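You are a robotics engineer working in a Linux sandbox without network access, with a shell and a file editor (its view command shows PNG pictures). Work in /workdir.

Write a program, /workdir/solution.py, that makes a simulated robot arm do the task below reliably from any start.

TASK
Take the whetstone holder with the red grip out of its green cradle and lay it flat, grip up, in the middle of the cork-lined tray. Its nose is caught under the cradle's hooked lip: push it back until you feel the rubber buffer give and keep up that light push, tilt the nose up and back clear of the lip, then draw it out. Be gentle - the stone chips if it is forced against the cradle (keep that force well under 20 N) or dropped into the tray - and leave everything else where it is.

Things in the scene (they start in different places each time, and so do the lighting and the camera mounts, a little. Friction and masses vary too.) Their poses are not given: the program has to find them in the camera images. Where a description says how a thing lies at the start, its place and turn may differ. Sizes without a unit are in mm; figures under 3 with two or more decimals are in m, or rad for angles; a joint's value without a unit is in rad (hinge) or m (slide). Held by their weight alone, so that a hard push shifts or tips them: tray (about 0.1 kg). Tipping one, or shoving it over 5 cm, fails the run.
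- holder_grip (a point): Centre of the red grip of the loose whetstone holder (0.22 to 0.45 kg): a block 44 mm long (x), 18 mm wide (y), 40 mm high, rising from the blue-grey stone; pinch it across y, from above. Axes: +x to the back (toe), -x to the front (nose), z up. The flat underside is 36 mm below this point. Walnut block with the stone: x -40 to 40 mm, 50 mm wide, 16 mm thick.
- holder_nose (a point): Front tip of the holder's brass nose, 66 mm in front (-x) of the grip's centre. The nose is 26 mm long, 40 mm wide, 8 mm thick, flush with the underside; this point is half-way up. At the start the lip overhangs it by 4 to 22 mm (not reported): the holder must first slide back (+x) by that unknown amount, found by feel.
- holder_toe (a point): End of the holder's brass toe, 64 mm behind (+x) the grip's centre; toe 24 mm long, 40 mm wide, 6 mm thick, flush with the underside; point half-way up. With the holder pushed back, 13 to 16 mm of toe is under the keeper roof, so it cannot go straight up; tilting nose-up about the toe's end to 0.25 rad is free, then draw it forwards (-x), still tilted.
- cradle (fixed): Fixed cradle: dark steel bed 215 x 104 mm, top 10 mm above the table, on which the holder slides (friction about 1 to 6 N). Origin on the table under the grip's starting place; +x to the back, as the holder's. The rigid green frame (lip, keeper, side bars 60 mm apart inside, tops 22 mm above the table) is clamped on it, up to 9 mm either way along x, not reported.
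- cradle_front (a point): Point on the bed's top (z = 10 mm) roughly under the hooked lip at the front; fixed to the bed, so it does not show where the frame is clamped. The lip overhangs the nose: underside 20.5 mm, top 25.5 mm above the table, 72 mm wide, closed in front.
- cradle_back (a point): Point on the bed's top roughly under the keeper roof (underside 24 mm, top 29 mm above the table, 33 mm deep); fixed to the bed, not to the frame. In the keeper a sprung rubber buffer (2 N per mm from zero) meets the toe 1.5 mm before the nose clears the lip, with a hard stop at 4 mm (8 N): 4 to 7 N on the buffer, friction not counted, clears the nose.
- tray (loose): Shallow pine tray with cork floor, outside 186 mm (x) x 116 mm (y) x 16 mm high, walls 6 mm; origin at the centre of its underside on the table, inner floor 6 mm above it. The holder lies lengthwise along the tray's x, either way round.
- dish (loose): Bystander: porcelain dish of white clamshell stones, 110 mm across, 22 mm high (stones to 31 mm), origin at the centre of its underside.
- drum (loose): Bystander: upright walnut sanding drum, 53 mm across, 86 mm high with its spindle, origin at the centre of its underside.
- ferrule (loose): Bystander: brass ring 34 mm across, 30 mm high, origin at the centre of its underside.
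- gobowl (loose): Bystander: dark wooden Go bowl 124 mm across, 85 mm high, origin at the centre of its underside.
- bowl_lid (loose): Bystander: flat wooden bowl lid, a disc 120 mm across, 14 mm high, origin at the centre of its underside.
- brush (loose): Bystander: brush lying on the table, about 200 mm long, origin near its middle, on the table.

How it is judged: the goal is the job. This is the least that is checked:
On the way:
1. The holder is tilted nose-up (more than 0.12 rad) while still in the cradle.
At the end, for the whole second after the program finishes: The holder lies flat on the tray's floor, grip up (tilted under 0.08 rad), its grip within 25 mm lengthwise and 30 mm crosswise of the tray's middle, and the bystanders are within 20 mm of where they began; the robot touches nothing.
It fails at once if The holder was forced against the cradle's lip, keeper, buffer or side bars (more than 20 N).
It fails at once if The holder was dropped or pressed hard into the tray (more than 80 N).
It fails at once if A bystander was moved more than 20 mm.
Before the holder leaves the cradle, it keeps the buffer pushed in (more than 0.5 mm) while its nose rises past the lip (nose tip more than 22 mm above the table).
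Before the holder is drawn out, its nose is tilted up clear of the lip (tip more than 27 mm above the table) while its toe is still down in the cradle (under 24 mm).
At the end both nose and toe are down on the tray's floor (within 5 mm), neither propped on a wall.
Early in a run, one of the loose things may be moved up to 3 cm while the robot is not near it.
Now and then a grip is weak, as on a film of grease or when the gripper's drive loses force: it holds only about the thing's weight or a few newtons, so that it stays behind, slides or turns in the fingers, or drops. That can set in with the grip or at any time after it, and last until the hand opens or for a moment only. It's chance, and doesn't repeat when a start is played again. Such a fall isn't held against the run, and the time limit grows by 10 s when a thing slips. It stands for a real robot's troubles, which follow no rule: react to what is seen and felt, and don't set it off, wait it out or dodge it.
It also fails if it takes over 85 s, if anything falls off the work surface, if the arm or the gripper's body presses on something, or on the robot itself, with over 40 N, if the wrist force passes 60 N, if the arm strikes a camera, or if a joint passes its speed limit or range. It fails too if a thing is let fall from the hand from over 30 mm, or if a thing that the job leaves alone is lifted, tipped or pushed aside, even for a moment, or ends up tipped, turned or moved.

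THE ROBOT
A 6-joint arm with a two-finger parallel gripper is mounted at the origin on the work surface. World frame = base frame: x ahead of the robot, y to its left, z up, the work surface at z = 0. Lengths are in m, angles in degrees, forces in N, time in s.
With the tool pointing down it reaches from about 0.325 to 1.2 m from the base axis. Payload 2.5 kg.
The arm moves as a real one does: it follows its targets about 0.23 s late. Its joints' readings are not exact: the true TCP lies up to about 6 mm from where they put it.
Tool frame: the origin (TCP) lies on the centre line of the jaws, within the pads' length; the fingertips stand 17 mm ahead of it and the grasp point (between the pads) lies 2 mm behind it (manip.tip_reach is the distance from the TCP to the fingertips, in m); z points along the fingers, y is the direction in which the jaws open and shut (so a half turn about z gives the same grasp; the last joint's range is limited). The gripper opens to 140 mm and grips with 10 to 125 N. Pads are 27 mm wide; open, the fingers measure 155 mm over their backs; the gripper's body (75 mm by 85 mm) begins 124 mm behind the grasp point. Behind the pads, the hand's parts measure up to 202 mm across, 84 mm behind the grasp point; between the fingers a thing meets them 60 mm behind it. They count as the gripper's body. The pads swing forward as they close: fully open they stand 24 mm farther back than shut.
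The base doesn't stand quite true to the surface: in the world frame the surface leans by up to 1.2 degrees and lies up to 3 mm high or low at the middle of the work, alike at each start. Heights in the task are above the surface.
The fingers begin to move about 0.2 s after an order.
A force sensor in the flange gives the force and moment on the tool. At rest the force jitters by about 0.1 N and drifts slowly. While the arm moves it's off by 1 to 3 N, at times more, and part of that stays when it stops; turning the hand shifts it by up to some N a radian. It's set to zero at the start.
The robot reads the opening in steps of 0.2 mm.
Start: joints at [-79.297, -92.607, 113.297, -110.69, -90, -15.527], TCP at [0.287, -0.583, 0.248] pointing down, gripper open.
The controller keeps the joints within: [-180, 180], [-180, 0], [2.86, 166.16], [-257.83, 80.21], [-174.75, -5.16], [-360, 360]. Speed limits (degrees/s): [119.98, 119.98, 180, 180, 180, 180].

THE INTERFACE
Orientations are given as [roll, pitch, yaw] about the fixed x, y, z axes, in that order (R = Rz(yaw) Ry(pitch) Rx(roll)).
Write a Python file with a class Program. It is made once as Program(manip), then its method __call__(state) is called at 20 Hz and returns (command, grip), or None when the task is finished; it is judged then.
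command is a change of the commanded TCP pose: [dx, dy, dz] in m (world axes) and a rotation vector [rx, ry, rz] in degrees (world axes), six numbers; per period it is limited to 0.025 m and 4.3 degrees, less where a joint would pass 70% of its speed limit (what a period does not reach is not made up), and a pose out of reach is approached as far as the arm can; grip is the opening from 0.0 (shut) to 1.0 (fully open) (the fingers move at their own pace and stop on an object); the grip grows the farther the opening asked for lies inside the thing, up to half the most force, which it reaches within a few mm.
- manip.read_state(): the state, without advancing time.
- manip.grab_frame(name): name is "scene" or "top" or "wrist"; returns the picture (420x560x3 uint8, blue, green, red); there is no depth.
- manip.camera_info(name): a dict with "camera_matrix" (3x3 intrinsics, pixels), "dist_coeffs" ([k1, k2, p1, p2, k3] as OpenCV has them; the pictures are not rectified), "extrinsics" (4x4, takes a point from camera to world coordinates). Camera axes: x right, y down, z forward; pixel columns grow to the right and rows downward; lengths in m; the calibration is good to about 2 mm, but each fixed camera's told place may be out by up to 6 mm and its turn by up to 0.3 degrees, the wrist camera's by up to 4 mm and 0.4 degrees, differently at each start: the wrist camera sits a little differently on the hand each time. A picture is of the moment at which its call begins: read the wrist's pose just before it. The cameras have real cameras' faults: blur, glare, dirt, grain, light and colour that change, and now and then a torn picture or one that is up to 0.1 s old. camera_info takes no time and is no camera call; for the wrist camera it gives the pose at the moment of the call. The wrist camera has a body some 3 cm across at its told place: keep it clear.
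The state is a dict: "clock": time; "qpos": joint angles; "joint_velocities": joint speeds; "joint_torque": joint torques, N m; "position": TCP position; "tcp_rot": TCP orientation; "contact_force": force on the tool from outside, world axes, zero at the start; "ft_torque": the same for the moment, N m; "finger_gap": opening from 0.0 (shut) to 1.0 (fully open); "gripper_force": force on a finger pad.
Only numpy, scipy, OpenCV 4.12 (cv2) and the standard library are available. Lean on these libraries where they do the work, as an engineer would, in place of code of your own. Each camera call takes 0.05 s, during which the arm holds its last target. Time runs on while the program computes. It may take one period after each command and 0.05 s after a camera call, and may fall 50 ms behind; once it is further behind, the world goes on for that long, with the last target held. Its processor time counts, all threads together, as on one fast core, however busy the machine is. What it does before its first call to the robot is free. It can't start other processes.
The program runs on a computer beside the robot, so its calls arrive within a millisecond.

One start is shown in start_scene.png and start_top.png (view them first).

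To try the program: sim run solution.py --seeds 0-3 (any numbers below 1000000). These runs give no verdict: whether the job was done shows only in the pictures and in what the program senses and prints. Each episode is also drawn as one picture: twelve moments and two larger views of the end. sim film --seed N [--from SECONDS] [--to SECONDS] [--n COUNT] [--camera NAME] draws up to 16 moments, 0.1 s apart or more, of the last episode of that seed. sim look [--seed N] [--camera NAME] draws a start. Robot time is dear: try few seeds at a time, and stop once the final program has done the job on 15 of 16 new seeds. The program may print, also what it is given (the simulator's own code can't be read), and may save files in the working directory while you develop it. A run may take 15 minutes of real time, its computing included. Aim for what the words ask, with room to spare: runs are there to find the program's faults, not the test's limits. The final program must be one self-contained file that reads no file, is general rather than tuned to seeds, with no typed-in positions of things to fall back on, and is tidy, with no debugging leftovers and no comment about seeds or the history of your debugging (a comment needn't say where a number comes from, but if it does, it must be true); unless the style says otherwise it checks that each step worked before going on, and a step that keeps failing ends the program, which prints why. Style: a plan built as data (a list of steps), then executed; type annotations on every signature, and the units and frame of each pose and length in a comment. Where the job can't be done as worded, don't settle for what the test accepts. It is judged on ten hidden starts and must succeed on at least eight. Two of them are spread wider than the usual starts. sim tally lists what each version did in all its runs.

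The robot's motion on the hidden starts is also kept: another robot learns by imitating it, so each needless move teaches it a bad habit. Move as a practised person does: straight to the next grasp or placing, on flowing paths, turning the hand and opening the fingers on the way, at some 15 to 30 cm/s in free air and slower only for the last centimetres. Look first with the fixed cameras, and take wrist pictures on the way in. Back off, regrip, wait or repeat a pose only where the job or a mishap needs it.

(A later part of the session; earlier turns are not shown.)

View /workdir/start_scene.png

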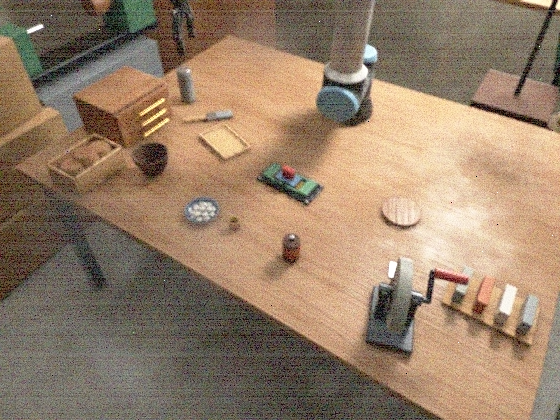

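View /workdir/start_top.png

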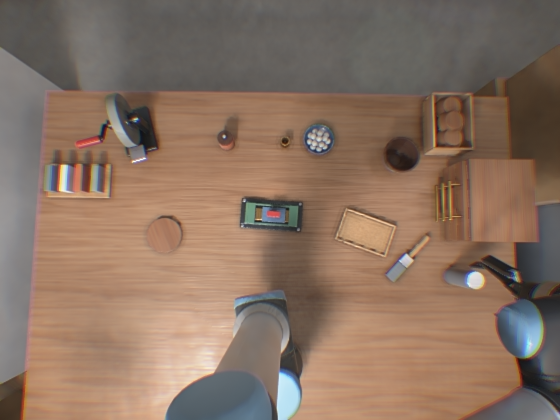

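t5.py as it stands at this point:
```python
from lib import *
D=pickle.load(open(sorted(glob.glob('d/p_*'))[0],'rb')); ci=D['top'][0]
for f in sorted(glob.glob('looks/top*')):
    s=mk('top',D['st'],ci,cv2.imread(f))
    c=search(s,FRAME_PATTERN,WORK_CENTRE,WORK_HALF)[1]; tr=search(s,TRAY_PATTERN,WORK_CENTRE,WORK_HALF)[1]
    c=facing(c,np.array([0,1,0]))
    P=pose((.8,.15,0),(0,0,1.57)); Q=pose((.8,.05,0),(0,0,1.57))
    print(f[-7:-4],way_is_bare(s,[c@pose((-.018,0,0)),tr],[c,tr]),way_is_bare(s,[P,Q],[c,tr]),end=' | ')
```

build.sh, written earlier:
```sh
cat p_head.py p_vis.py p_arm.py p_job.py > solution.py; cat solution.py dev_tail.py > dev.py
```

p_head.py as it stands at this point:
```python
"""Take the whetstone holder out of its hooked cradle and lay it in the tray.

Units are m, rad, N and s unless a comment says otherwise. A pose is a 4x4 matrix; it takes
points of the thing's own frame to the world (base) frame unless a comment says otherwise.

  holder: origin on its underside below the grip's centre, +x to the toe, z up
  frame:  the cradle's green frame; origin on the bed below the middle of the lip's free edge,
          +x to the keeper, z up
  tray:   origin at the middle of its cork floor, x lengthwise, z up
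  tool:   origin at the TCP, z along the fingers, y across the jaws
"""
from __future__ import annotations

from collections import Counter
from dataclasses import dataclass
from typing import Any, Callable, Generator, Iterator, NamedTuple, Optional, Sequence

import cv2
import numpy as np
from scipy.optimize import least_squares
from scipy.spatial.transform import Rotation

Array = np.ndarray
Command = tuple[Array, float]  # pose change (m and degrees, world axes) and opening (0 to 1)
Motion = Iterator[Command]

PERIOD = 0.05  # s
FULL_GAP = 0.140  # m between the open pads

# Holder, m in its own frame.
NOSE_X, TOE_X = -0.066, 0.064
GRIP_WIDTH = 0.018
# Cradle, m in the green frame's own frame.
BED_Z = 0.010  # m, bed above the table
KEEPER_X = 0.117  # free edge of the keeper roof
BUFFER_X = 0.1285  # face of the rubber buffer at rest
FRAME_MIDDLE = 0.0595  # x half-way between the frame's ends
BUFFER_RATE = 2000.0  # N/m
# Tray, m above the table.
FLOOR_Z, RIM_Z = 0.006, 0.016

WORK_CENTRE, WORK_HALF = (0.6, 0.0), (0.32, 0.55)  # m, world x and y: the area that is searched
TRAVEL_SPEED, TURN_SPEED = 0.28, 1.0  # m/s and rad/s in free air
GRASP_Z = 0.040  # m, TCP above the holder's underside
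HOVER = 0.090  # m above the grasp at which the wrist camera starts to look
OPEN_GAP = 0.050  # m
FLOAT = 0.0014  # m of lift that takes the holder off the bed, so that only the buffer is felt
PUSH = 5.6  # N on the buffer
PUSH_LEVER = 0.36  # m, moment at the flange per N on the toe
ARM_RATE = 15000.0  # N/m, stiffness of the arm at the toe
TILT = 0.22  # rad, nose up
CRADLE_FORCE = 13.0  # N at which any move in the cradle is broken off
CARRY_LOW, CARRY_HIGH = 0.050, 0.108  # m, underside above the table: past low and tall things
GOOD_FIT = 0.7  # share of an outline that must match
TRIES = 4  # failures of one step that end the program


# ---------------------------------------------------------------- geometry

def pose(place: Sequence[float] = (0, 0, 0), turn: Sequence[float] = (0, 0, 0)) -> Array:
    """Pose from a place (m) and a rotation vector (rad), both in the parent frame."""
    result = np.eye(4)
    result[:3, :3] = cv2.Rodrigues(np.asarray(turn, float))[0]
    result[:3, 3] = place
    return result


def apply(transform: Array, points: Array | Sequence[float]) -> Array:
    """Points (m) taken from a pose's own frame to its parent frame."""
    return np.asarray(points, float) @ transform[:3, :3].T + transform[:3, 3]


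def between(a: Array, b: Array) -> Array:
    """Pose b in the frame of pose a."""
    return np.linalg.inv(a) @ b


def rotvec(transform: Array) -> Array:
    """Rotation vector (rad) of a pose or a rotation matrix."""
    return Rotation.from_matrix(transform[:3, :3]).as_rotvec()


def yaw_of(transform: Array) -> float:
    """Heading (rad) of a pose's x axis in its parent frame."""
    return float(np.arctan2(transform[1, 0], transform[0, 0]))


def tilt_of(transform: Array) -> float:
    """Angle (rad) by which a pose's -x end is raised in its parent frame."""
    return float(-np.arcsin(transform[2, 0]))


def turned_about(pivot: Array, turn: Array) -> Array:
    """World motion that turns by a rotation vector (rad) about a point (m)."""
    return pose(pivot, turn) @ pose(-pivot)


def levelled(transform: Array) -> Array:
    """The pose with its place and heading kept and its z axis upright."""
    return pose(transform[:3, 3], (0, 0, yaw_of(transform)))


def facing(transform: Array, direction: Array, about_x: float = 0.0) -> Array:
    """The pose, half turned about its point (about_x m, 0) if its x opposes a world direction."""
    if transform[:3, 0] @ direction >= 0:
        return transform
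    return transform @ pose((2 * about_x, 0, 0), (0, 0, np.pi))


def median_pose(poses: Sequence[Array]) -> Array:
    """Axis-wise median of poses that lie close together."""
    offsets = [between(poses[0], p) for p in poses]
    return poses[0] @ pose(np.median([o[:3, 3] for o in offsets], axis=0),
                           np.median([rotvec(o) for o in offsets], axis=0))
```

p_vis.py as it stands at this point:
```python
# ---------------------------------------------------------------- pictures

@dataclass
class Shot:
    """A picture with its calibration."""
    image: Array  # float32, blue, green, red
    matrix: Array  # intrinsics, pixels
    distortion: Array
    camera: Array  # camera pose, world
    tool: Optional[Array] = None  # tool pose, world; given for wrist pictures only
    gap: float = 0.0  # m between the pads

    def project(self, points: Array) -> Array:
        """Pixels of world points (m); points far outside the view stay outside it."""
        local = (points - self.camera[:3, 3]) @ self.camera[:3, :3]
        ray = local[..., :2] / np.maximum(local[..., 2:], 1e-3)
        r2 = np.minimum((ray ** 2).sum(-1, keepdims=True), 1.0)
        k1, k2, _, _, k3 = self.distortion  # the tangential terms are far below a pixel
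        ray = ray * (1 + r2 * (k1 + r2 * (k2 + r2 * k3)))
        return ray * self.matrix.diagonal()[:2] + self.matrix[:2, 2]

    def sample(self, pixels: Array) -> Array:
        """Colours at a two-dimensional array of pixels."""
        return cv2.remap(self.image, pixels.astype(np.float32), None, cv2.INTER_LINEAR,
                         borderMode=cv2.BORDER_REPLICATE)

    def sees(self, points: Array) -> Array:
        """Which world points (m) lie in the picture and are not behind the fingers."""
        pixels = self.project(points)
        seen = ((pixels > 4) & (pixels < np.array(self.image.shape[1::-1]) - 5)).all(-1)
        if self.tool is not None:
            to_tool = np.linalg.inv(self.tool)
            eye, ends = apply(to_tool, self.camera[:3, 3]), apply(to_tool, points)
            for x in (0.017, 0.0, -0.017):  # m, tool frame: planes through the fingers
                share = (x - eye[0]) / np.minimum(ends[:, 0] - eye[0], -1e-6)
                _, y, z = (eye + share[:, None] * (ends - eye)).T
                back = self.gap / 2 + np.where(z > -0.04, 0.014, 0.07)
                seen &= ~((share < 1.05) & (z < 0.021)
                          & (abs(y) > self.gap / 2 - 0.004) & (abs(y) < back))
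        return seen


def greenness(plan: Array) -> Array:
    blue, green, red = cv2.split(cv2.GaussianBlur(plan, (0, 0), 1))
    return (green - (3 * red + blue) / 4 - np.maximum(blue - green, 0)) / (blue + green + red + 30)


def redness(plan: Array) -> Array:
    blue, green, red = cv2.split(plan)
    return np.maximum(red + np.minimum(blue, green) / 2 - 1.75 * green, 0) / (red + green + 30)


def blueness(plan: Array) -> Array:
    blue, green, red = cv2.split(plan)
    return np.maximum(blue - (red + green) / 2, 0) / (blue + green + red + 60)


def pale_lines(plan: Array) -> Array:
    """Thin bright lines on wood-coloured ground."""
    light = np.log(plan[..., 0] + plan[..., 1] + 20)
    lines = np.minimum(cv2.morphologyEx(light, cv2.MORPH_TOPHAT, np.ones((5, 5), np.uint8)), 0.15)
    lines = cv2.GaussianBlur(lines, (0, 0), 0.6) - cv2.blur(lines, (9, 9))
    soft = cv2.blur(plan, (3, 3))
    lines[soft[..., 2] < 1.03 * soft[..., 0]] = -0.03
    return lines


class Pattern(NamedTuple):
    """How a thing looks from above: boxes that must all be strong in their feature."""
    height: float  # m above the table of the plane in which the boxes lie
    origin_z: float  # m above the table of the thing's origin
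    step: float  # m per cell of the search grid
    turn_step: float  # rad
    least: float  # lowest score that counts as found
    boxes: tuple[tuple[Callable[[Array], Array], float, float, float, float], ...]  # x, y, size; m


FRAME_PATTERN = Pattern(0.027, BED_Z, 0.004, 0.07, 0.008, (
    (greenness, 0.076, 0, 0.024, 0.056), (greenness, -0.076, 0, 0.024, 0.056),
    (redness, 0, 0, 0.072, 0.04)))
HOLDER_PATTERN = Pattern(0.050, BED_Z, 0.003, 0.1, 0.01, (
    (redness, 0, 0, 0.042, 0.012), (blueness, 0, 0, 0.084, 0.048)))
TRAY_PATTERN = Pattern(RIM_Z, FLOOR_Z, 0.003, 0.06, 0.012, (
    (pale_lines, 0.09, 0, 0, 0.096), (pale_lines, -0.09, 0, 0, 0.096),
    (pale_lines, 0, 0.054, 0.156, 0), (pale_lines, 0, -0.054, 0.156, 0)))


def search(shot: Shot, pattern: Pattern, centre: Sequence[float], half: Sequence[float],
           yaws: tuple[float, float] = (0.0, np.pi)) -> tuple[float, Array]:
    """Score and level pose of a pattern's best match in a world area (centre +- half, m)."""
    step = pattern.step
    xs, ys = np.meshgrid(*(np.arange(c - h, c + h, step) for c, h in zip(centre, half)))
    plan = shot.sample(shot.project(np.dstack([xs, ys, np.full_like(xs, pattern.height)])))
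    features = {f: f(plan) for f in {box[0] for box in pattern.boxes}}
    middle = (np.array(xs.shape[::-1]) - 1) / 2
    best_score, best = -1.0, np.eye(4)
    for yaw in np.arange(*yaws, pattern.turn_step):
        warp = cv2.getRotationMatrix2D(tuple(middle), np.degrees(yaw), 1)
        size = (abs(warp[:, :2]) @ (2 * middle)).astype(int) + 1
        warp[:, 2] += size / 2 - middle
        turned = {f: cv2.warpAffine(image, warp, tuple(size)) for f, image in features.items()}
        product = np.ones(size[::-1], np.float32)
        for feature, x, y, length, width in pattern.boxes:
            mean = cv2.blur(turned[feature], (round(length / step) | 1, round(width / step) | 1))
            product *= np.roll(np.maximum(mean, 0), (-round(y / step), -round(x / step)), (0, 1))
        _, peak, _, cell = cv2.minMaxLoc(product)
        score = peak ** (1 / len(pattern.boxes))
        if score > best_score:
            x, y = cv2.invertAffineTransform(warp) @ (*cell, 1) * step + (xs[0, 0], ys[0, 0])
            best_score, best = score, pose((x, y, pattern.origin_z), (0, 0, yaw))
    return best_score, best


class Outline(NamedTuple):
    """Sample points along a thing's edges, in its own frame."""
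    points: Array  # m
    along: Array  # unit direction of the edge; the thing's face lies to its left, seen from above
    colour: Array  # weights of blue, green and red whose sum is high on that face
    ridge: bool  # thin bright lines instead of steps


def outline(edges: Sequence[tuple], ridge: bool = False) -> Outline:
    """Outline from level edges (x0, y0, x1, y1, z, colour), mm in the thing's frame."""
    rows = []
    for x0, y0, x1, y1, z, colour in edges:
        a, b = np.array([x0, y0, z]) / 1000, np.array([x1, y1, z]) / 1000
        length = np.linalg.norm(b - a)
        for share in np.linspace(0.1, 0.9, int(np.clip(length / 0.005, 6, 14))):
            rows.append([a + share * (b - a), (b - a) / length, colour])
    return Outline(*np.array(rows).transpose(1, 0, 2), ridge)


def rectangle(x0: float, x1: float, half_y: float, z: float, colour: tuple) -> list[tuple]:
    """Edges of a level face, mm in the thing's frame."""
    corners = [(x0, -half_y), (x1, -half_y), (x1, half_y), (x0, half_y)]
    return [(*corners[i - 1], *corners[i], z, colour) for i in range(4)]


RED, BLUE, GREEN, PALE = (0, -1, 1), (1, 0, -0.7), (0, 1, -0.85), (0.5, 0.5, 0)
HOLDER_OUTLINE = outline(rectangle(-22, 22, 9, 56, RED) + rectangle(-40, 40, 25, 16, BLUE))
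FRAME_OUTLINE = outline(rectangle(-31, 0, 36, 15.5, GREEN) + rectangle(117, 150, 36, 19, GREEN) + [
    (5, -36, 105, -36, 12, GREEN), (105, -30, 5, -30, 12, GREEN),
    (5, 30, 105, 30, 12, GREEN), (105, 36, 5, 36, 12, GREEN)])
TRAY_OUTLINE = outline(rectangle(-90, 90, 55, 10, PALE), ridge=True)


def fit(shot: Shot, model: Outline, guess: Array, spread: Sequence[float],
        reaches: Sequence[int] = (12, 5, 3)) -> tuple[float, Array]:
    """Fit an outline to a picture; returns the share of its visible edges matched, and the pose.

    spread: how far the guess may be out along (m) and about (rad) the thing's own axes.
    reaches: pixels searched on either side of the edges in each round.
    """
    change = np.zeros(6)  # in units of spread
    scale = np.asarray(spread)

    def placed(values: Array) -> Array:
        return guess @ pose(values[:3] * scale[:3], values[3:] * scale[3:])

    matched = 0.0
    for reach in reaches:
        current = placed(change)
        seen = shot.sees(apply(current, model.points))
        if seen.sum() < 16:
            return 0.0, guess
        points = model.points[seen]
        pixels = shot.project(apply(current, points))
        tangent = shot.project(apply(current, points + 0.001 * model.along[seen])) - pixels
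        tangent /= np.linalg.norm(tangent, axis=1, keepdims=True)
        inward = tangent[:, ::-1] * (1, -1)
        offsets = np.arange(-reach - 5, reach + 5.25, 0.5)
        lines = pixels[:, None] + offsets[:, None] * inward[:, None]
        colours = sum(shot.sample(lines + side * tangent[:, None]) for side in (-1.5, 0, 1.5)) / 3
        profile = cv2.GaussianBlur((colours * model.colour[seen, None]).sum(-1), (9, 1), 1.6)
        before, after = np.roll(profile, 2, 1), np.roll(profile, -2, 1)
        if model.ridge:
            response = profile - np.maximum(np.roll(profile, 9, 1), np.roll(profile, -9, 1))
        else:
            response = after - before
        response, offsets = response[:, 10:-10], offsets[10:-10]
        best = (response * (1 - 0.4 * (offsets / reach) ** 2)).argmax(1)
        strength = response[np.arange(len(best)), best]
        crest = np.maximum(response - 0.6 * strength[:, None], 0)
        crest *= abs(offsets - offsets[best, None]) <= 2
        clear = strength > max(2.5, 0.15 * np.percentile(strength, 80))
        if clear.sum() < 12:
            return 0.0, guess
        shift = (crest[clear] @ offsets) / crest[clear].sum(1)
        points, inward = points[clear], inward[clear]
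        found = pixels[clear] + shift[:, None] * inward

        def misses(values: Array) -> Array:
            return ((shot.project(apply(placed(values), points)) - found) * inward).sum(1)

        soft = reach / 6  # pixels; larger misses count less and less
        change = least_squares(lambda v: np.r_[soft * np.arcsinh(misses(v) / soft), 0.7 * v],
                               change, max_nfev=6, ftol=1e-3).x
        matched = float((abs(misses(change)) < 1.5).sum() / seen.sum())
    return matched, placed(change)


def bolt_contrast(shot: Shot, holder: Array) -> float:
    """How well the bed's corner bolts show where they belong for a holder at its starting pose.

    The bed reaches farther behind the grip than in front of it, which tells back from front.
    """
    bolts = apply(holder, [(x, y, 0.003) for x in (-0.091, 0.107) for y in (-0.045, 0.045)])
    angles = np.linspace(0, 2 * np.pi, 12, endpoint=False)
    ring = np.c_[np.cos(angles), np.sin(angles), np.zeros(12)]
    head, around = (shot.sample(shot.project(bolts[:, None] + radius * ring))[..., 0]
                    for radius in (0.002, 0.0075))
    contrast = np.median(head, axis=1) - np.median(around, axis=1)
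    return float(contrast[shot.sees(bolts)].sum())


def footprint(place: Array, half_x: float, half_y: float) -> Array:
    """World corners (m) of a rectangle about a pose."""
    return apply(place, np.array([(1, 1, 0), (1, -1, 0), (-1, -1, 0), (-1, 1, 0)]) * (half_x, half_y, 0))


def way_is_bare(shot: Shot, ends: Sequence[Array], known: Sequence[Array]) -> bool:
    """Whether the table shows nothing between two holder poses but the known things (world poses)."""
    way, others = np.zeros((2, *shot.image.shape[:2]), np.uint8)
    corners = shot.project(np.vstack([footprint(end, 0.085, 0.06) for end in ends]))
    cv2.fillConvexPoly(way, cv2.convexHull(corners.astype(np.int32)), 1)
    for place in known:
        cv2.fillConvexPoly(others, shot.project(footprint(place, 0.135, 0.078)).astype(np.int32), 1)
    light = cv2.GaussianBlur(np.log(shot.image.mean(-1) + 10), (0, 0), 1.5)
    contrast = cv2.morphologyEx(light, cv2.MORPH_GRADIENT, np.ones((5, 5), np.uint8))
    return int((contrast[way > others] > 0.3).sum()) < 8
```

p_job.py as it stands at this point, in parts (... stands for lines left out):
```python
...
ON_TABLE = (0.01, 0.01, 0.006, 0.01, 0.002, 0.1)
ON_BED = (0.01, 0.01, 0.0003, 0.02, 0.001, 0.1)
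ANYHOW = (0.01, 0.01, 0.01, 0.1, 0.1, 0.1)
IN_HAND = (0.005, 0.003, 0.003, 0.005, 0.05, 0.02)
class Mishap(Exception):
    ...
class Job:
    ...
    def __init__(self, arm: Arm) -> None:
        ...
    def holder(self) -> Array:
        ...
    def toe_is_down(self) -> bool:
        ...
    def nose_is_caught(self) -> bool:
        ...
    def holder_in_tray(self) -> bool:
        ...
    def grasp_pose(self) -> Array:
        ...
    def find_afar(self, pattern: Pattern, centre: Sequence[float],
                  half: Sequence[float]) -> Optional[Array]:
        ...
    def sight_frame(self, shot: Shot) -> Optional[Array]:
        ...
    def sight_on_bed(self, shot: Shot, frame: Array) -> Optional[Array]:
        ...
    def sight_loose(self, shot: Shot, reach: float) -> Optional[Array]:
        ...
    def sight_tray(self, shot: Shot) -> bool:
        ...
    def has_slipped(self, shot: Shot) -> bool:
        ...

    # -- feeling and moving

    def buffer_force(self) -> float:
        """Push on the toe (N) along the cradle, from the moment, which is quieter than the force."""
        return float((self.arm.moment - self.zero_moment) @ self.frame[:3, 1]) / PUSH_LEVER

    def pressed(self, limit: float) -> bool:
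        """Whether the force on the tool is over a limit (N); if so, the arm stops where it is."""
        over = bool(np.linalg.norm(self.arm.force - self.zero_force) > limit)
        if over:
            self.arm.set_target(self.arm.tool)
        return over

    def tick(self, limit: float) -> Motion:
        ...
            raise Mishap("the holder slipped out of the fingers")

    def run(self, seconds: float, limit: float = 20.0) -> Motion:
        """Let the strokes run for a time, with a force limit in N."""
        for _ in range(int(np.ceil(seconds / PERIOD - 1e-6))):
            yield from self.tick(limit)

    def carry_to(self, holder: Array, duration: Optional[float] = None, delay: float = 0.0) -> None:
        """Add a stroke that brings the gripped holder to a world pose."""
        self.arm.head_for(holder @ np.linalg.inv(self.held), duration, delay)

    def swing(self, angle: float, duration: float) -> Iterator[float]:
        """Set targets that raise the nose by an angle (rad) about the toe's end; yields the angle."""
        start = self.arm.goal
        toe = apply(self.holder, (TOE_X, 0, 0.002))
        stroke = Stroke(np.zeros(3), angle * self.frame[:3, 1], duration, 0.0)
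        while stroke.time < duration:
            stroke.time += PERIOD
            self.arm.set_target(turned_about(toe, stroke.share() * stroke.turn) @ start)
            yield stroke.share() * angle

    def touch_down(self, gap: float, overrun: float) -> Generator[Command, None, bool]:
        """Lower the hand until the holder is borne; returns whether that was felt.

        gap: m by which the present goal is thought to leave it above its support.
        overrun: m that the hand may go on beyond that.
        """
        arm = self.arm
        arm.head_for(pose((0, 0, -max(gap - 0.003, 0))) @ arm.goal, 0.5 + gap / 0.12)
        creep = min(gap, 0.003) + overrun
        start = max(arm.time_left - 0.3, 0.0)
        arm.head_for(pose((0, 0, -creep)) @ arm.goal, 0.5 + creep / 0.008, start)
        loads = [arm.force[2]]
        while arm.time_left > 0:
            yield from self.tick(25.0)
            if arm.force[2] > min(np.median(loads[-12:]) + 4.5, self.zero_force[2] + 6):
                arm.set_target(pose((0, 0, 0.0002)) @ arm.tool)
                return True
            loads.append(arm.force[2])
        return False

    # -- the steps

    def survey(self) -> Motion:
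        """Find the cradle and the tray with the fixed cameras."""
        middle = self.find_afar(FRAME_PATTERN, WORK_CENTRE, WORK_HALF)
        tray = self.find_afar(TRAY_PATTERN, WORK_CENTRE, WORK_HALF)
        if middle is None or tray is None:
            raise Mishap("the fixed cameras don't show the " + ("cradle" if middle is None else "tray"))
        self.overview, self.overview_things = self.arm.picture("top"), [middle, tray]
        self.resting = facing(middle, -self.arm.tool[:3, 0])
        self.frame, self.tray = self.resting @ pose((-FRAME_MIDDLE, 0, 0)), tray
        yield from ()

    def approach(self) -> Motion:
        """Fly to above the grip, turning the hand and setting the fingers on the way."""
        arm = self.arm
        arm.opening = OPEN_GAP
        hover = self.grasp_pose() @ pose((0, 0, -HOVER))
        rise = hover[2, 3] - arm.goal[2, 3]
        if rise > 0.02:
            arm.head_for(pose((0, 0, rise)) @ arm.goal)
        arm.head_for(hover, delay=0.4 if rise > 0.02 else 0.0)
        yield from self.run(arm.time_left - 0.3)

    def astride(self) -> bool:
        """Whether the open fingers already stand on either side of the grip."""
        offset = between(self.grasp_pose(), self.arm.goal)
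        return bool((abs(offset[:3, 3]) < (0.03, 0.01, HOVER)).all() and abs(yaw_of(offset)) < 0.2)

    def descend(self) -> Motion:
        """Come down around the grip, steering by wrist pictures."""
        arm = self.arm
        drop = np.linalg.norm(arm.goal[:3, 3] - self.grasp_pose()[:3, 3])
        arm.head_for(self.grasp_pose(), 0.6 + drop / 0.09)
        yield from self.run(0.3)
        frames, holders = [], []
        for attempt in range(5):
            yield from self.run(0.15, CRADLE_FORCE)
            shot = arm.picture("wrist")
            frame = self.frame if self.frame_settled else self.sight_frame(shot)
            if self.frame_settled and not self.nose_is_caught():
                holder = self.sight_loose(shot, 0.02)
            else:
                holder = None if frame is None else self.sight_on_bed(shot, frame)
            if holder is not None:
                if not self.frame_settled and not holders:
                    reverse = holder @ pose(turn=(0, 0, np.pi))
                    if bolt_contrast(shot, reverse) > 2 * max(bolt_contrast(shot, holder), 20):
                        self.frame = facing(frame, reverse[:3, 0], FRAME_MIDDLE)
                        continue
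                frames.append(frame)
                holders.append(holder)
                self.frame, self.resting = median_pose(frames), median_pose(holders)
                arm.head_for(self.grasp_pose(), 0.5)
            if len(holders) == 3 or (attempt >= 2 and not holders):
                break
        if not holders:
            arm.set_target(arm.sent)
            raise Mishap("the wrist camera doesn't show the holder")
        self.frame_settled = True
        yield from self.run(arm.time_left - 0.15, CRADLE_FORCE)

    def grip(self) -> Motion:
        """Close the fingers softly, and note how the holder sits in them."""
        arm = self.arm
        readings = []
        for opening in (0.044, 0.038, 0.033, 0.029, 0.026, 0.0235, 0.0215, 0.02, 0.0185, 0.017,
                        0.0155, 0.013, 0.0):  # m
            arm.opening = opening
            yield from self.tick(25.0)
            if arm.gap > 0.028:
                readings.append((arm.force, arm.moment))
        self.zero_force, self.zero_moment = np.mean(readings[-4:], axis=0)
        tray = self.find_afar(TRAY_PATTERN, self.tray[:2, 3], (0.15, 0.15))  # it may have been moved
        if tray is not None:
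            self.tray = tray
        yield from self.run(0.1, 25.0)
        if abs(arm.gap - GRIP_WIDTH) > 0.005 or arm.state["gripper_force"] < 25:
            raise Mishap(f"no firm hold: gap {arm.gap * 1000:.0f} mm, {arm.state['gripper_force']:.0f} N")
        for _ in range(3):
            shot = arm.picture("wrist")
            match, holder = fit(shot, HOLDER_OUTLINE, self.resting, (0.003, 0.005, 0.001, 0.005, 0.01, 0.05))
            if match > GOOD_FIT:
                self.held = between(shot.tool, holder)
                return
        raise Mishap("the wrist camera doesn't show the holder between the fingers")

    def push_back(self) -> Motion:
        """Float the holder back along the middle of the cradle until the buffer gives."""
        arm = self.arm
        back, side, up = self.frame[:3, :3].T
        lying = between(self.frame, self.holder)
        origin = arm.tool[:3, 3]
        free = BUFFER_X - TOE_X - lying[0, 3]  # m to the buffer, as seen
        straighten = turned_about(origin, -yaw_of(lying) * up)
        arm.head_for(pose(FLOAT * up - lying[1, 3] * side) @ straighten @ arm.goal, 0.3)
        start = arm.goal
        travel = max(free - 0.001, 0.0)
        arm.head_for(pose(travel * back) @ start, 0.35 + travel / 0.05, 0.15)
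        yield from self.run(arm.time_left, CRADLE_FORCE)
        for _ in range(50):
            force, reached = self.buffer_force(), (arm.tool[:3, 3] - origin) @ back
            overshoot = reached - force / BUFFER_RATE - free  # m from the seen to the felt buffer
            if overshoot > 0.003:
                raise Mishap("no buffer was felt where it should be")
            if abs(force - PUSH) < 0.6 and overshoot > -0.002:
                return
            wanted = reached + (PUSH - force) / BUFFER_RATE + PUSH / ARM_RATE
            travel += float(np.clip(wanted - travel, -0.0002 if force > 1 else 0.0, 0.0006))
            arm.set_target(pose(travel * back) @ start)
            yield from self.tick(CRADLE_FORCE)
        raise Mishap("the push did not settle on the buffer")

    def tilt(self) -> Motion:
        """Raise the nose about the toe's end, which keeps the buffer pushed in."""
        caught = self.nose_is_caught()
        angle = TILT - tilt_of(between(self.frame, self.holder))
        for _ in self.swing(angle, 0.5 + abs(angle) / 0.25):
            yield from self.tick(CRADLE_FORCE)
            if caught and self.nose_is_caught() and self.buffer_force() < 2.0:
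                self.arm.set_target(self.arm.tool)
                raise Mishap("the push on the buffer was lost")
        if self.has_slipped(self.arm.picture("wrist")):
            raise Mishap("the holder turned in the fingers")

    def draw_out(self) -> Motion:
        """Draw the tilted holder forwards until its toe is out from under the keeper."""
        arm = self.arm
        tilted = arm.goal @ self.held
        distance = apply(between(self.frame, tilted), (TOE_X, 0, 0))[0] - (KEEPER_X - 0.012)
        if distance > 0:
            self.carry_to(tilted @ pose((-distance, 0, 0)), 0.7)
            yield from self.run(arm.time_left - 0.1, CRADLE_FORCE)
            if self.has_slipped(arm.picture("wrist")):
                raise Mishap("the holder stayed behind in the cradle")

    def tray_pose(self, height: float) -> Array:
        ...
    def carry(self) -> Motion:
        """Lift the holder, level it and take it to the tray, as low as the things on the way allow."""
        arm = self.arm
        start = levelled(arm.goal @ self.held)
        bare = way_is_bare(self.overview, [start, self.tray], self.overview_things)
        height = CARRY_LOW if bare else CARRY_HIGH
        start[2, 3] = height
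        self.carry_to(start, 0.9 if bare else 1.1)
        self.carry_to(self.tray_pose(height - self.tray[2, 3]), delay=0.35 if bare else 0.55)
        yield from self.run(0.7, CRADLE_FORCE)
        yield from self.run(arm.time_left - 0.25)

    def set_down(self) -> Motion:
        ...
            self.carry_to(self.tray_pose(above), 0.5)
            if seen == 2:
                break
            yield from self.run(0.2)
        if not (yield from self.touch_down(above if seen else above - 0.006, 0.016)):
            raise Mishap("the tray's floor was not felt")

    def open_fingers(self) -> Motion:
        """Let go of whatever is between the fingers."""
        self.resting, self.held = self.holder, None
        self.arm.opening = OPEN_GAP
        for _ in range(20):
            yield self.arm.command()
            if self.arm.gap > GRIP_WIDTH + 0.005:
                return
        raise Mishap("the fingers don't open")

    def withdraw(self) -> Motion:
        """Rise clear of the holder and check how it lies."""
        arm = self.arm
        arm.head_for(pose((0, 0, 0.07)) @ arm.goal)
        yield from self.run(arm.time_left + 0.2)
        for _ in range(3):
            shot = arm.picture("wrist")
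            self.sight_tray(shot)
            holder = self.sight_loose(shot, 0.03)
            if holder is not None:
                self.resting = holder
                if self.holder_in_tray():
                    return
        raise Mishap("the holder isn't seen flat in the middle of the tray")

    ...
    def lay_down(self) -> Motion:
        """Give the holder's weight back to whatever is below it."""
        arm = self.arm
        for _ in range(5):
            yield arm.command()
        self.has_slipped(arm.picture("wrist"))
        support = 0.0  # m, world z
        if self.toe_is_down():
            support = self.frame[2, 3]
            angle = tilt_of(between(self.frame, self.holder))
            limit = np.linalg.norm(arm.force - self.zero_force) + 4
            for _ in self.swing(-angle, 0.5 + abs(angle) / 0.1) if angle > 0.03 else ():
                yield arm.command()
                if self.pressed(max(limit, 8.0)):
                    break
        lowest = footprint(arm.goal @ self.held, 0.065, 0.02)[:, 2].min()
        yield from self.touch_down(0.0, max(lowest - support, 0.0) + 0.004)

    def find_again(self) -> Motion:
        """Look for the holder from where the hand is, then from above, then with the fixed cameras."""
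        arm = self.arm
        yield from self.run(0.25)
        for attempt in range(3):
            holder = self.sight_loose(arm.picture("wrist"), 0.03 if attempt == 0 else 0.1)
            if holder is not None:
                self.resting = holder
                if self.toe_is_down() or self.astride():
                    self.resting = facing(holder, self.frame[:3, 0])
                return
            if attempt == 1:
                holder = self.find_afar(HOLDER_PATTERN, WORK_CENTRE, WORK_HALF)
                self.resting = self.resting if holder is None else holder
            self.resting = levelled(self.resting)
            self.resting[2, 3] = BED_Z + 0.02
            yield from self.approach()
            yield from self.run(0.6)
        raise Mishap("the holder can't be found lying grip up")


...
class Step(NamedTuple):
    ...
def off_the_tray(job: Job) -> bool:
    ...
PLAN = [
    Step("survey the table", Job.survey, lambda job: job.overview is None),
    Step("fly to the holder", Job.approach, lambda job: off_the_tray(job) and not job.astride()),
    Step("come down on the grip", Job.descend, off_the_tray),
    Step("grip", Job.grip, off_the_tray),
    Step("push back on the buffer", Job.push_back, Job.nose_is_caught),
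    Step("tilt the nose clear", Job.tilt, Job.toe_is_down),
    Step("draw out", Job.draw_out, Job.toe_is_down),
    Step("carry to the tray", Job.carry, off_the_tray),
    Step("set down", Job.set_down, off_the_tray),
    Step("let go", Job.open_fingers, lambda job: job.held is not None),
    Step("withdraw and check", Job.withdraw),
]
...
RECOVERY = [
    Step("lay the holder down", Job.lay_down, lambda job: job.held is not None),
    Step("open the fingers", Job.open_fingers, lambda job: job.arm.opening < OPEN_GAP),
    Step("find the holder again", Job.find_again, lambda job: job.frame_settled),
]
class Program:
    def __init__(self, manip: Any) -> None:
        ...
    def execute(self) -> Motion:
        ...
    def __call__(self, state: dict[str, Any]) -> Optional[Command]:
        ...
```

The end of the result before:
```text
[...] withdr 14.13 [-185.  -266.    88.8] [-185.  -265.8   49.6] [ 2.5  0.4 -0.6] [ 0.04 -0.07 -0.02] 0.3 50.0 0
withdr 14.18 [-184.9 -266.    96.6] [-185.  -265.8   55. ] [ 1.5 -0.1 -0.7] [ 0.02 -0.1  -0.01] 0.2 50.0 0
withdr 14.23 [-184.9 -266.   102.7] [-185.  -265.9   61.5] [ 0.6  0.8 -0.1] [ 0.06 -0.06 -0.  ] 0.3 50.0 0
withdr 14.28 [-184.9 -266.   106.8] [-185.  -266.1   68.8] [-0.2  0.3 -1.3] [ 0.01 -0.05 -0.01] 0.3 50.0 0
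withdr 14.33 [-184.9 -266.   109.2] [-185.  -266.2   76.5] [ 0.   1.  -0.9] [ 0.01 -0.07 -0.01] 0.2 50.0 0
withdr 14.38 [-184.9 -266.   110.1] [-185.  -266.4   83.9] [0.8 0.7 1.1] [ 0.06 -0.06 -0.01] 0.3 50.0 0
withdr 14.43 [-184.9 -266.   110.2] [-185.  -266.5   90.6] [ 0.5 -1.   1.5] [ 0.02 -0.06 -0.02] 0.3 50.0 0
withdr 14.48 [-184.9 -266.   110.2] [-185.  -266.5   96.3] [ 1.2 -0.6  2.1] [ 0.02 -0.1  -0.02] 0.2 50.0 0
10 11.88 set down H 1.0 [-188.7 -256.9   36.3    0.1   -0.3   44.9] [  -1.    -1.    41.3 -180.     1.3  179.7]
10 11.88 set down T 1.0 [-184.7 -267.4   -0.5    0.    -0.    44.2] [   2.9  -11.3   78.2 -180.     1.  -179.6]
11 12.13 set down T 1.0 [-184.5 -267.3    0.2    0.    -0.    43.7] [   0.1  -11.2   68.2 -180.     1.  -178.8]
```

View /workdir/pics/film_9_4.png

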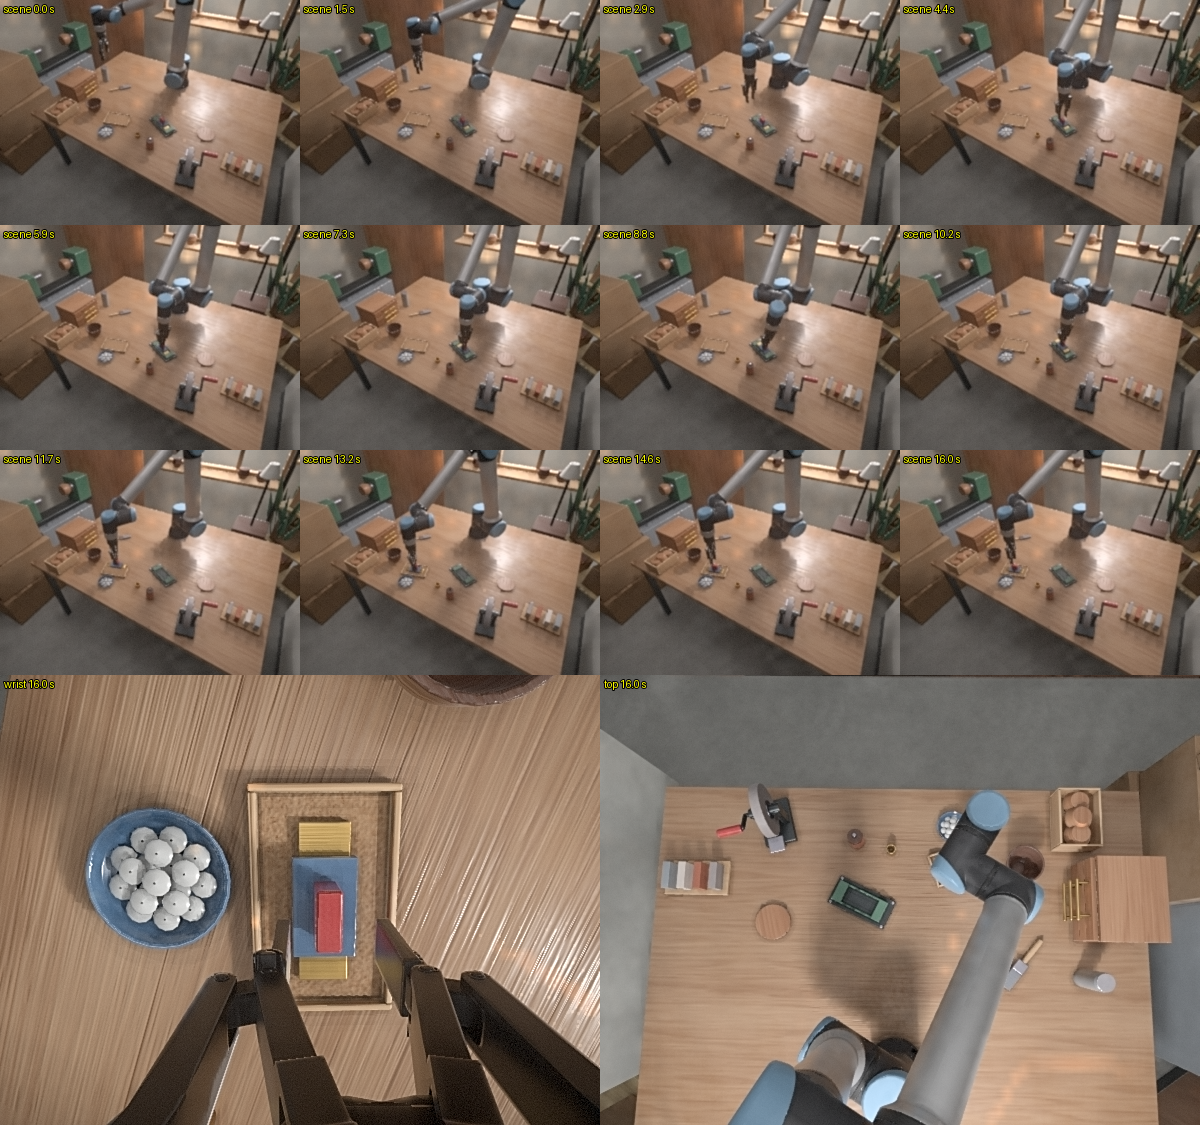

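```bash
cd /workdir; cat > ed.py <<'E'
def sub(f,*pairs):
    s=open(f).read()
    for a,b in zip(pairs[::2],pairs[1::2]):
        if isinstance(a,tuple):
            i=s.index(a[0]); j=s.index(a[1],i); s=s[:i]+b+s[j:]
        else:
            assert s.count(a)==1,(a,s.count(a)); s=s.replace(a,b)
    open(f,'w').write(s)
E
python3 - <<'E'
from ed import sub
sub('p_head.py',"CARRY_LOW,","FIRM_GRIP = 25.0  # N on a pad, below which the hold counts as weak\nCARRY_LOW,",
"BUFFER_RATE =","USUAL_GRIP_X = 0.053  # where the grip is at a middling overhang of the lip\nBUFFER_RATE =")
sub('p_vis.py',"    return int((contrast[way > others] > 0.3).sum()) < 8","    strong = np.percentile(contrast[others > 0], 90)  # scales the test to haze and glare\n    return int((contrast[way > others] > 0.5 * strong).sum()) < 8")
sub('p_job.py',
("    def pressed(","    def run("),'''    def tick(self, limit: float = 20.0) -> Motion:
        """One period of motion, watching the force (limit in N) and the grip."""
        arm = self.arm
        yield arm.command()
        if np.linalg.norm(arm.force - self.zero_force) > limit:
            arm.set_target(arm.tool)
            raise Mishap(f"met more than {limit:.0f} N")
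        if self.held is not None and arm.gap < GRIP_WIDTH / 2:
            self.resting, self.held = self.holder, None
            arm.set_target(arm.sent)
            raise Mishap("the holder slipped out of the fingers")

    def tick_in_cradle(self) -> Motion:
        """One period of motion with the holder in the cradle, where its hold must be firm."""
        yield from self.tick(CRADLE_FORCE)
        if self.arm.state["gripper_force"] < FIRM_GRIP:
            self.arm.set_target(self.arm.tool)
            raise Mishap("the grip went weak")

''',
("    def run(","    def carry_to"),'''    def run(self, seconds: float, in_cradle: bool = False) -> Motion:
        """Let the strokes run for a time."""
        for _ in range(int(np.ceil(seconds / PERIOD - 1e-6))):
            yield from self.tick_in_cradle() if in_cradle else self.tick()

''',
("    def swing(","    def touch_down"),"",
("        arm.head_for(pose((0, 0, -max(gap","    # -- the steps"),'''        quick = max(gap - 0.003, 0.0)
        bottom = pose((0, 0, -gap - overrun)) @ arm.goal
        if quick > 0:
            arm.head_for(pose((0, 0, -quick)) @ arm.goal, 0.5 + quick / 0.12)
        arm.head_for(bottom, 0.5 + (gap + overrun - quick) / CREEP_SPEED, max(arm.time_left - 0.3, 0))
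        loads = [arm.force[2]]
        while arm.time_left > 0:
            yield from self.tick(25.0)
            borne = min(np.median(loads[-12:]) + 4.5, self.zero_force[2] + 6)
            if arm.force[2] > borne:
                arm.set_target(pose((0, 0, 0.0002)) @ arm.tool)
                yield arm.command()
                if arm.force[2] > borne - 1:
                    return True
                arm.head_for(bottom, 0.5 + (arm.goal[2, 3] - bottom[2, 3]) / CREEP_SPEED)
            loads.append(arm.force[2])
        return False

''',
'''        self.resting = facing(middle, -self.arm.tool[:3, 0])
        self.frame, self.tray = self.resting @ pose((-FRAME_MIDDLE, 0, 0)), tray
''','''        self.frame = facing(middle, -self.arm.tool[:3, 0]) @ pose((-FRAME_MIDDLE, 0, 0))
        self.resting, self.tray = self.frame @ pose((USUAL_GRIP_X, 0, 0)), tray
''',
"return bool((abs(offset[:3, 3]) < (0.03, 0.01, HOVER)).all() and abs(yaw_of(offset)) < 0.2)","near = (abs(offset[:3, 3]) < (0.03, 0.01, HOVER)).all() and abs(yaw_of(offset)) < 0.2\n        return self.frame_settled and bool(near)",
"self.run(0.15, CRADLE_FORCE)","self.run(0.15)",
"self.run(arm.time_left - 0.15, CRADLE_FORCE)","self.run(arm.time_left - 0.15)",
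"self.run(0.1, 25.0)","self.run(0.1)",
"            arm.opening = opening\n            yield from self.tick(25.0)","            arm.opening = opening\n            yield from self.tick()",
'["gripper_force"] < 25','["gripper_force"] < FIRM_GRIP',
"self.run(arm.time_left, CRADLE_FORCE)","self.run(arm.time_left, in_cradle=True)",
"start)\n            yield from self.tick(CRADLE_FORCE)","start)\n            yield from self.tick_in_cradle()",
("        caught = self.nose_is_caught()","    def draw_out"),'''        arm = self.arm
        caught = self.nose_is_caught()
        start, toe = arm.goal, apply(self.holder, (TOE_X, 0, 0.002))
        angle = TILT - tilt_of(between(self.frame, self.holder))
        lift = np.array([0, 0, 0 if caught else FLOAT])  # the push has floated a caught holder
        arc = Stroke(lift, angle * self.frame[:3, 1], 0.5 + abs(angle) / 0.25, 0.0)
        while arc.time < arc.duration:
            arc.time += PERIOD
            share = arc.share()
            arm.set_target(pose(share * arc.shift) @ turned_about(toe, share * arc.turn) @ start)
            yield from self.tick_in_cradle()
            if caught and self.nose_is_caught() and self.buffer_force() < 2.0:
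                arm.set_target(arm.tool)
                raise Mishap("the push on the buffer was lost")
        if self.has_slipped(arm.picture("wrist")):
            raise Mishap("the holder turned in the fingers")

''',
"self.run(arm.time_left - 0.1, CRADLE_FORCE)","self.run(arm.time_left - 0.1, in_cradle=True)",
"        yield from self.run(0.7, CRADLE_FORCE)\n","        yield from self.run(0.5, in_cradle=self.toe_is_down())\n",
("        seen = 0\n","    def open_fingers"),'''        shot = arm.picture("wrist")
        slipped = self.has_slipped(shot)
        seen = self.sight_tray(shot) or self.sight_tray(arm.picture("wrist"))
        correction = between(arm.goal @ self.held, self.tray_pose(above))
        self.carry_to(self.tray_pose(above), 0.6)
        yield from self.run(0.5 if slipped or np.linalg.norm(correction[:2, 3]) > 0.015 else 0.1)
        doubt = 0.0 if seen and not slipped else 0.006  # m by which the floor may come sooner
        if not (yield from self.touch_down(above - doubt, 0.016 + doubt)):
            raise Mishap("the tray's floor was not felt")

''',
"        arm.head_for(pose((0, 0, 0.07)) @ arm.goal)\n","        rise = self.holder[2, 3] + GRASP_Z + 0.07 - arm.goal[2, 3]\n        if rise > 0:\n            arm.head_for(pose((0, 0, rise)) @ arm.goal)\n",
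("        support = 0.0  #","    def find_again"),'''        lowest = footprint(arm.goal @ self.held, 0.065, 0.02)[:, 2].min()
        if not self.toe_is_down():
            yield from self.touch_down(max(lowest - 0.03, 0.0), 0.035)
        elif lowest - self.frame[2, 3] > 0.003:
            yield from self.touch_down(0.0, lowest - self.frame[2, 3] - 0.002)

''',
'''                self.resting = holder
                if self.toe_is_down() or self.astride():
                    self.resting = facing(holder, self.frame[:3, 0])
''','''                self.resting = facing(holder, self.frame[:3, 0])
''')
sub('p_head.py',"GRASP_Z =","CREEP_SPEED = 0.008  # m/s when feeling for a support\nGRASP_Z =")
E
sh build.sh; python3 t5.py; echo
cat > inj.py <<'E'

S={}
def INJECT(p,st,r):
    t=st['clock']
    if PH[0].startswith(WHEN): S.setdefault('t0',t)
    if 't0' in S and 'done' not in S and t>S['t0']+DELAY:
        if p.arm.opening>0.02 or t>S['t0']+DELAY+LAST: S['done']=1
        else: return r[0],GAP/140
    return r
_call=Program.__call__
def call(s,st):
    if MASK and 't0' in S and 'done' not in S and st['finger_gap']*140>12: st=dict(st,gripper_force=62.)
    return _call(s,st)
Program.__call__=call
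E
mk(){ (cat dev.py; echo "WHEN,DELAY,LAST,GAP,MASK=$2"; cat inj.py) > $1.py; }
mk i1 "'tilt',0.9,99,18.6,True"; mk i2 "'carry',1.0,0.35,19.5,True"; mk i3 "'draw',0.2,0.25,19,True"
sim run i1.py --seeds 5; sim run i2.py --seeds 6; sim run i3.py --seeds 7
```

```text
100 False False | 101 True False | 102 True False | 103 False False | 104 True False | 105 False False | 106 True False | 107 True False | 108 True False | 109 True False | 110 True False | 111 False False | 112 True False | 113 False False | 114 True False | 115 True False | 116 False False | 117 True False | 118 True False | 119 True False | 120 True False | 121 False False | 122 True False | 123 True False | 124 True False | 125 True False | 126 False False | 127 True False | 128 False False | 129 True False | 130 True False | 131 False False | 132 True False | 133 True False | 134 True False | 135 True False | 136 False False | 137 True False | 138 True False | 139 True False | 140 True False | 141 True False | 142 True False | 143 True False | 144 True False | 145 True False | 146 True False | 147 True False | 
seed 5: ran (19.43 s, 0.08 s of it while the program computed)
  peaks (forces smoothed over 0.04 s; joint_speed as a share of its limit): {'wrist_N': 9.93, 'joint_speed': 0.26}
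  printed:
        3.4 come down  F 3.4 inframe [60.8, 0.0, 0.0, -1.3, -0.0, -0.1] buf 0.0
        5.0 grip       F 4.1 inframe [60.9, -0.6, 0.0, -1.2, -0.7, -0.2] buf 0.0
        5.8 push back  F 5.9 inframe [67.0, 0.5, 1.0, -1.2, -0.6, -0.0] buf 5.1
        7.2 tilt the n F 6.8 inframe [62.3, -0.3, 7.5, -3.5, 7.3, -0.7] buf -1.7
    8.7 s, tilt the nose clear: the holder turned in the fingers
        8.7 lay the ho F 2.2 inframe [62.2, -0.3, 7.9, -3.5, 7.6, -0.7] buf -1.7
        9.0 open the f F 2.4 
        9.3 find the h F 2.2 inframe [62.6, 0.3, 7.8, -1.4, 6.5, -0.3] buf -1.7
        9.6 come down  F 2.9 inframe [62.7, 0.3, 7.1, -1.4, 6.4, -0.3] buf -0.9
       10.9 grip       F 3.8 inframe [62.6, -0.1, 7.2, -1.4, 6.3, -0.3] buf -0.3
       11.7 tilt the n F 4.9 inframe [63.5, 0.5, 14.0, -1.4, 11.8, -0.3] buf -1.5
       12.7 draw out   F 5.9 inframe [51.8, 0.5, 17.7, -1.4, 12.6, -0.3] buf -1.5
       13.4 carry to t F 5.4 z 0.050
       15.0 set down   F 9.2 intray [-0.1, -0.1, -1.1, -0.0, 0.0, 0.0]
       16.9 let go     F12.6 
       17.1 withdraw a F 2.9 intray [0.3, -1.1, -0.9, -1.4, -0.7, -0.6]
    The holder lies flat in the middle of the tray.
    /workdir/d/c_22211913.pkl minfit {'F': 0.98, 'H': 0.89, 'T': 0.97}
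seed 5 drawn, picture: /workdir/pics/film_10_5.png
1 run
seed 6: ran (42.71 s, 0.16 s of it while the program computed)
  peaks (forces smoothed over 0.04 s; joint_speed as a share of its limit): {'wrist_N': 10.11, 'joint_speed': 0.28}
  printed:
        3.6 come down  F 5.2 inframe [49.0, -1.0, 0.0, -1.1, 0.0, -0.0] buf 0.1
        5.2 grip       F 2.8 inframe [48.9, -1.6, -0.1, -1.1, -0.5, -0.0] buf 0.3
        6.0 push back  F 5.8 inframe [66.3, 0.6, 0.6, -1.0, -0.5, -0.0] buf 5.0
        7.8 tilt the n F 7.7 inframe [67.4, 0.7, 14.3, -1.0, 12.0, 0.0] buf 3.4
        9.3 draw out   F 8.0 inframe [52.6, 0.6, 21.7, -0.5, 1.0, -0.1] buf -2.2
    10.0 s, draw out: the holder stayed behind in the cradle
       10.0 lay the ho F 5.9 inframe [47.0, 0.3, 16.2, -0.5, 1.0, -0.1] buf -0.3
       11.1 open the f F 6.4 
       11.4 find the h F 1.4 inframe [45.4, 0.3, 8.2, -1.3, 6.8, 0.1] buf -1.4
       11.6 come down  F 1.9 inframe [44.9, 0.1, 8.7, -1.4, 6.7, -0.1] buf -0.7
       12.9 grip       F 3.5 inframe [44.6, -0.3, 8.8, -1.4, 6.4, 0.1] buf 0.2
       13.7 tilt the n F 4.0 inframe [45.2, 0.3, 15.5, -1.3, 11.9, 0.1] buf -1.6
       14.7 draw out   F 4.1 inframe [47.2, 0.8, 18.8, 0.2, 0.8, 0.3] buf -1.7
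    15.5 s, draw out: the holder stayed behind in the cradle
       15.5 lay the ho F 6.9 inframe [46.7, 0.4, 16.9, 0.2, 0.8, 0.3] buf 0.4
       16.4 open the f F 8.6 
       16.6 find the h F 1.0 inframe [44.8, -0.5, 8.0, -1.3, 6.9, 0.3] buf -0.7
       16.9 come down  F 2.1 inframe [44.3, -0.5, 8.6, -1.3, 6.4, 0.2] buf -0.0
       18.2 grip       F 3.3 inframe [44.1, -0.9, 8.8, -1.3, 6.4, 0.2] buf 0.2
       19.0 tilt the n F 5.2 inframe [44.7, -0.4, 15.5, -1.2, 11.9, 0.3] buf -1.6
       20.0 draw out   F 5.2 inframe [47.1, 0.0, 18.6, 0.2, 0.4, 0.2] buf -1.6
    20.7 s, draw out: the holder stayed behind in the cradle
       20.7 lay the ho F 7.5 inframe [46.7, -0.5, 16.6, 0.2, 0.4, 0.2] buf 0.9
       21.6 open the f F 9.3 
       21.9 find the h F 0.9 inframe [44.8, -1.2, 8.2, -1.1, 6.7, 0.5] buf -0.7
       22.1 come down  F 2.1 inframe [44.3, -1.4, 8.7, -1.3, 6.5, 0.3] buf 0.0
       23.4 grip       F 3.5 inframe [44.1, -1.7, 8.8, -1.3, 6.7, 0.7] buf 0.1
       24.2 tilt the n F 4.9 inframe [44.7, -1.1, 15.3, -1.2, 12.0, 0.7] buf -1.6
       25.2 draw out   F 5.5 inframe [43.0, -1.1, 16.6, -1.2, 12.6, 0.7] buf -1.6
       26.0 carry to t F 6.3 z 0.050
    27.6 s, carry to the tray: the holder slipped out of the fingers
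       27.6 open the f F 2.8 
       27.9 find the h F 2.3 inframe [-95.8, -2.1, -4.7, -1.3, -6.7, 0.1] buf 0.7
       30.1 come down  F 2.5 inframe [-95.9, -1.8, -5.5, -1.4, -6.9, -0.4] buf 1.4
       31.7 grip       F 5.4 inframe [-96.6, -2.3, -5.5, -1.5, -6.4, -0.2] buf 0.0
       32.5 carry to t F 5.6 z 0.043
    33.4 s, carry to the tray: the holder slipped out of the fingers
       33.4 open the f F 3.1 
       33.8 find the h F 1.6 inframe [-116.1, 10.0, -11.3, -1.1, -1.8, -0.2] buf -0.7
       34.9 come down  F 2.4 inframe [-115.0, 10.3, -11.9, -1.3, -1.7, -0.2] buf -0.5
       36.5 grip       F 4.7 inframe [-115.8, 9.7, -11.7, -1.3, -0.8, 0.0] buf 0.1
       37.3 carry to t F 5.4 z 0.050
       38.7 set down   F 8.4 intray [-0.1, 0.1, 3.2, 0.0, -0.0, 0.0]
       40.1 let go     F12.3 
       40.3 withdraw a F 2.8 intray [0.7, -0.3, 2.2, -1.5, -1.9, -0.6]
    The holder lies flat in the middle of the tray.
    /workdir/d/c_22339991.pkl minfit {'F': 0.86, 'H': 0.43, 'T': 1.0}
seed 6 drawn, picture: /workdir/pics/film_11_6.png
1 run
seed 7: ran (23.08 s, 0.08 s of it while the program computed)
  peaks (forces smoothed over 0.04 s; joint_speed as a share of its limit): {'wrist_N': 17.88, 'joint_speed': 0.34}
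  printed:
        3.2 come down  F 4.8 inframe [46.9, -0.6, 0.0, -0.8, 0.0, 0.1] buf 0.2
        4.8 grip       F 4.5 inframe [47.2, -3.1, -0.4, -0.9, -1.1, 0.2] buf 0.3
        5.6 push back  F 5.5 inframe [66.6, 0.6, 0.3, -0.8, -1.0, -0.0] buf 5.0
        7.8 tilt the n F 6.6 inframe [67.6, 0.6, 14.5, -0.8, 11.8, 0.0] buf 3.7
        9.2 draw out   F 6.1 inframe [59.3, 0.3, 17.6, -0.8, 12.5, 0.0] buf -2.0
    9.8 s, draw out: the grip went weak
        9.8 lay the ho F16.4 inframe [70.1, -0.5, 9.6, -1.1, -1.3, 0.1] buf 9.5
       10.3 open the f F16.3 
       10.5 find the h F 1.7 inframe [64.4, -0.4, -1.0, -1.1, -1.0, 0.2] buf -1.6
       10.8 come down  F 2.0 inframe [63.6, -0.4, -0.0, -1.0, 0.0, 0.1] buf -0.1
       12.1 grip       F 4.3 inframe [63.7, -2.7, -0.3, -1.0, -1.0, 0.3] buf 0.2
       12.9 push back  F 5.9 inframe [66.5, 0.6, 0.5, -1.0, -0.9, -0.0] buf 5.0
       14.4 tilt the n F 6.7 inframe [67.5, 0.6, 14.5, -0.9, 11.8, 0.0] buf 3.8
       15.8 draw out   F 5.5 inframe [53.6, 0.5, 18.7, -1.0, 12.6, 0.0] buf -2.5
       16.5 carry to t F 5.8 z 0.050
       18.6 set down   F13.4 intray [-0.2, -0.1, -1.0, -0.0, 0.0, 0.0]
       20.5 let go     F14.3 
       20.8 withdraw a F 4.3 intray [1.0, -0.9, 0.4, -1.1, -0.2, -0.1]
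    The holder lies flat in the middle of the tray.
    /workdir/d/c_22396570.pkl minfit {'F': 0.91, 'H': 0.75, 'T': 0.98}
seed 7 drawn, picture: /workdir/pics/film_12_7.png
1 run
```

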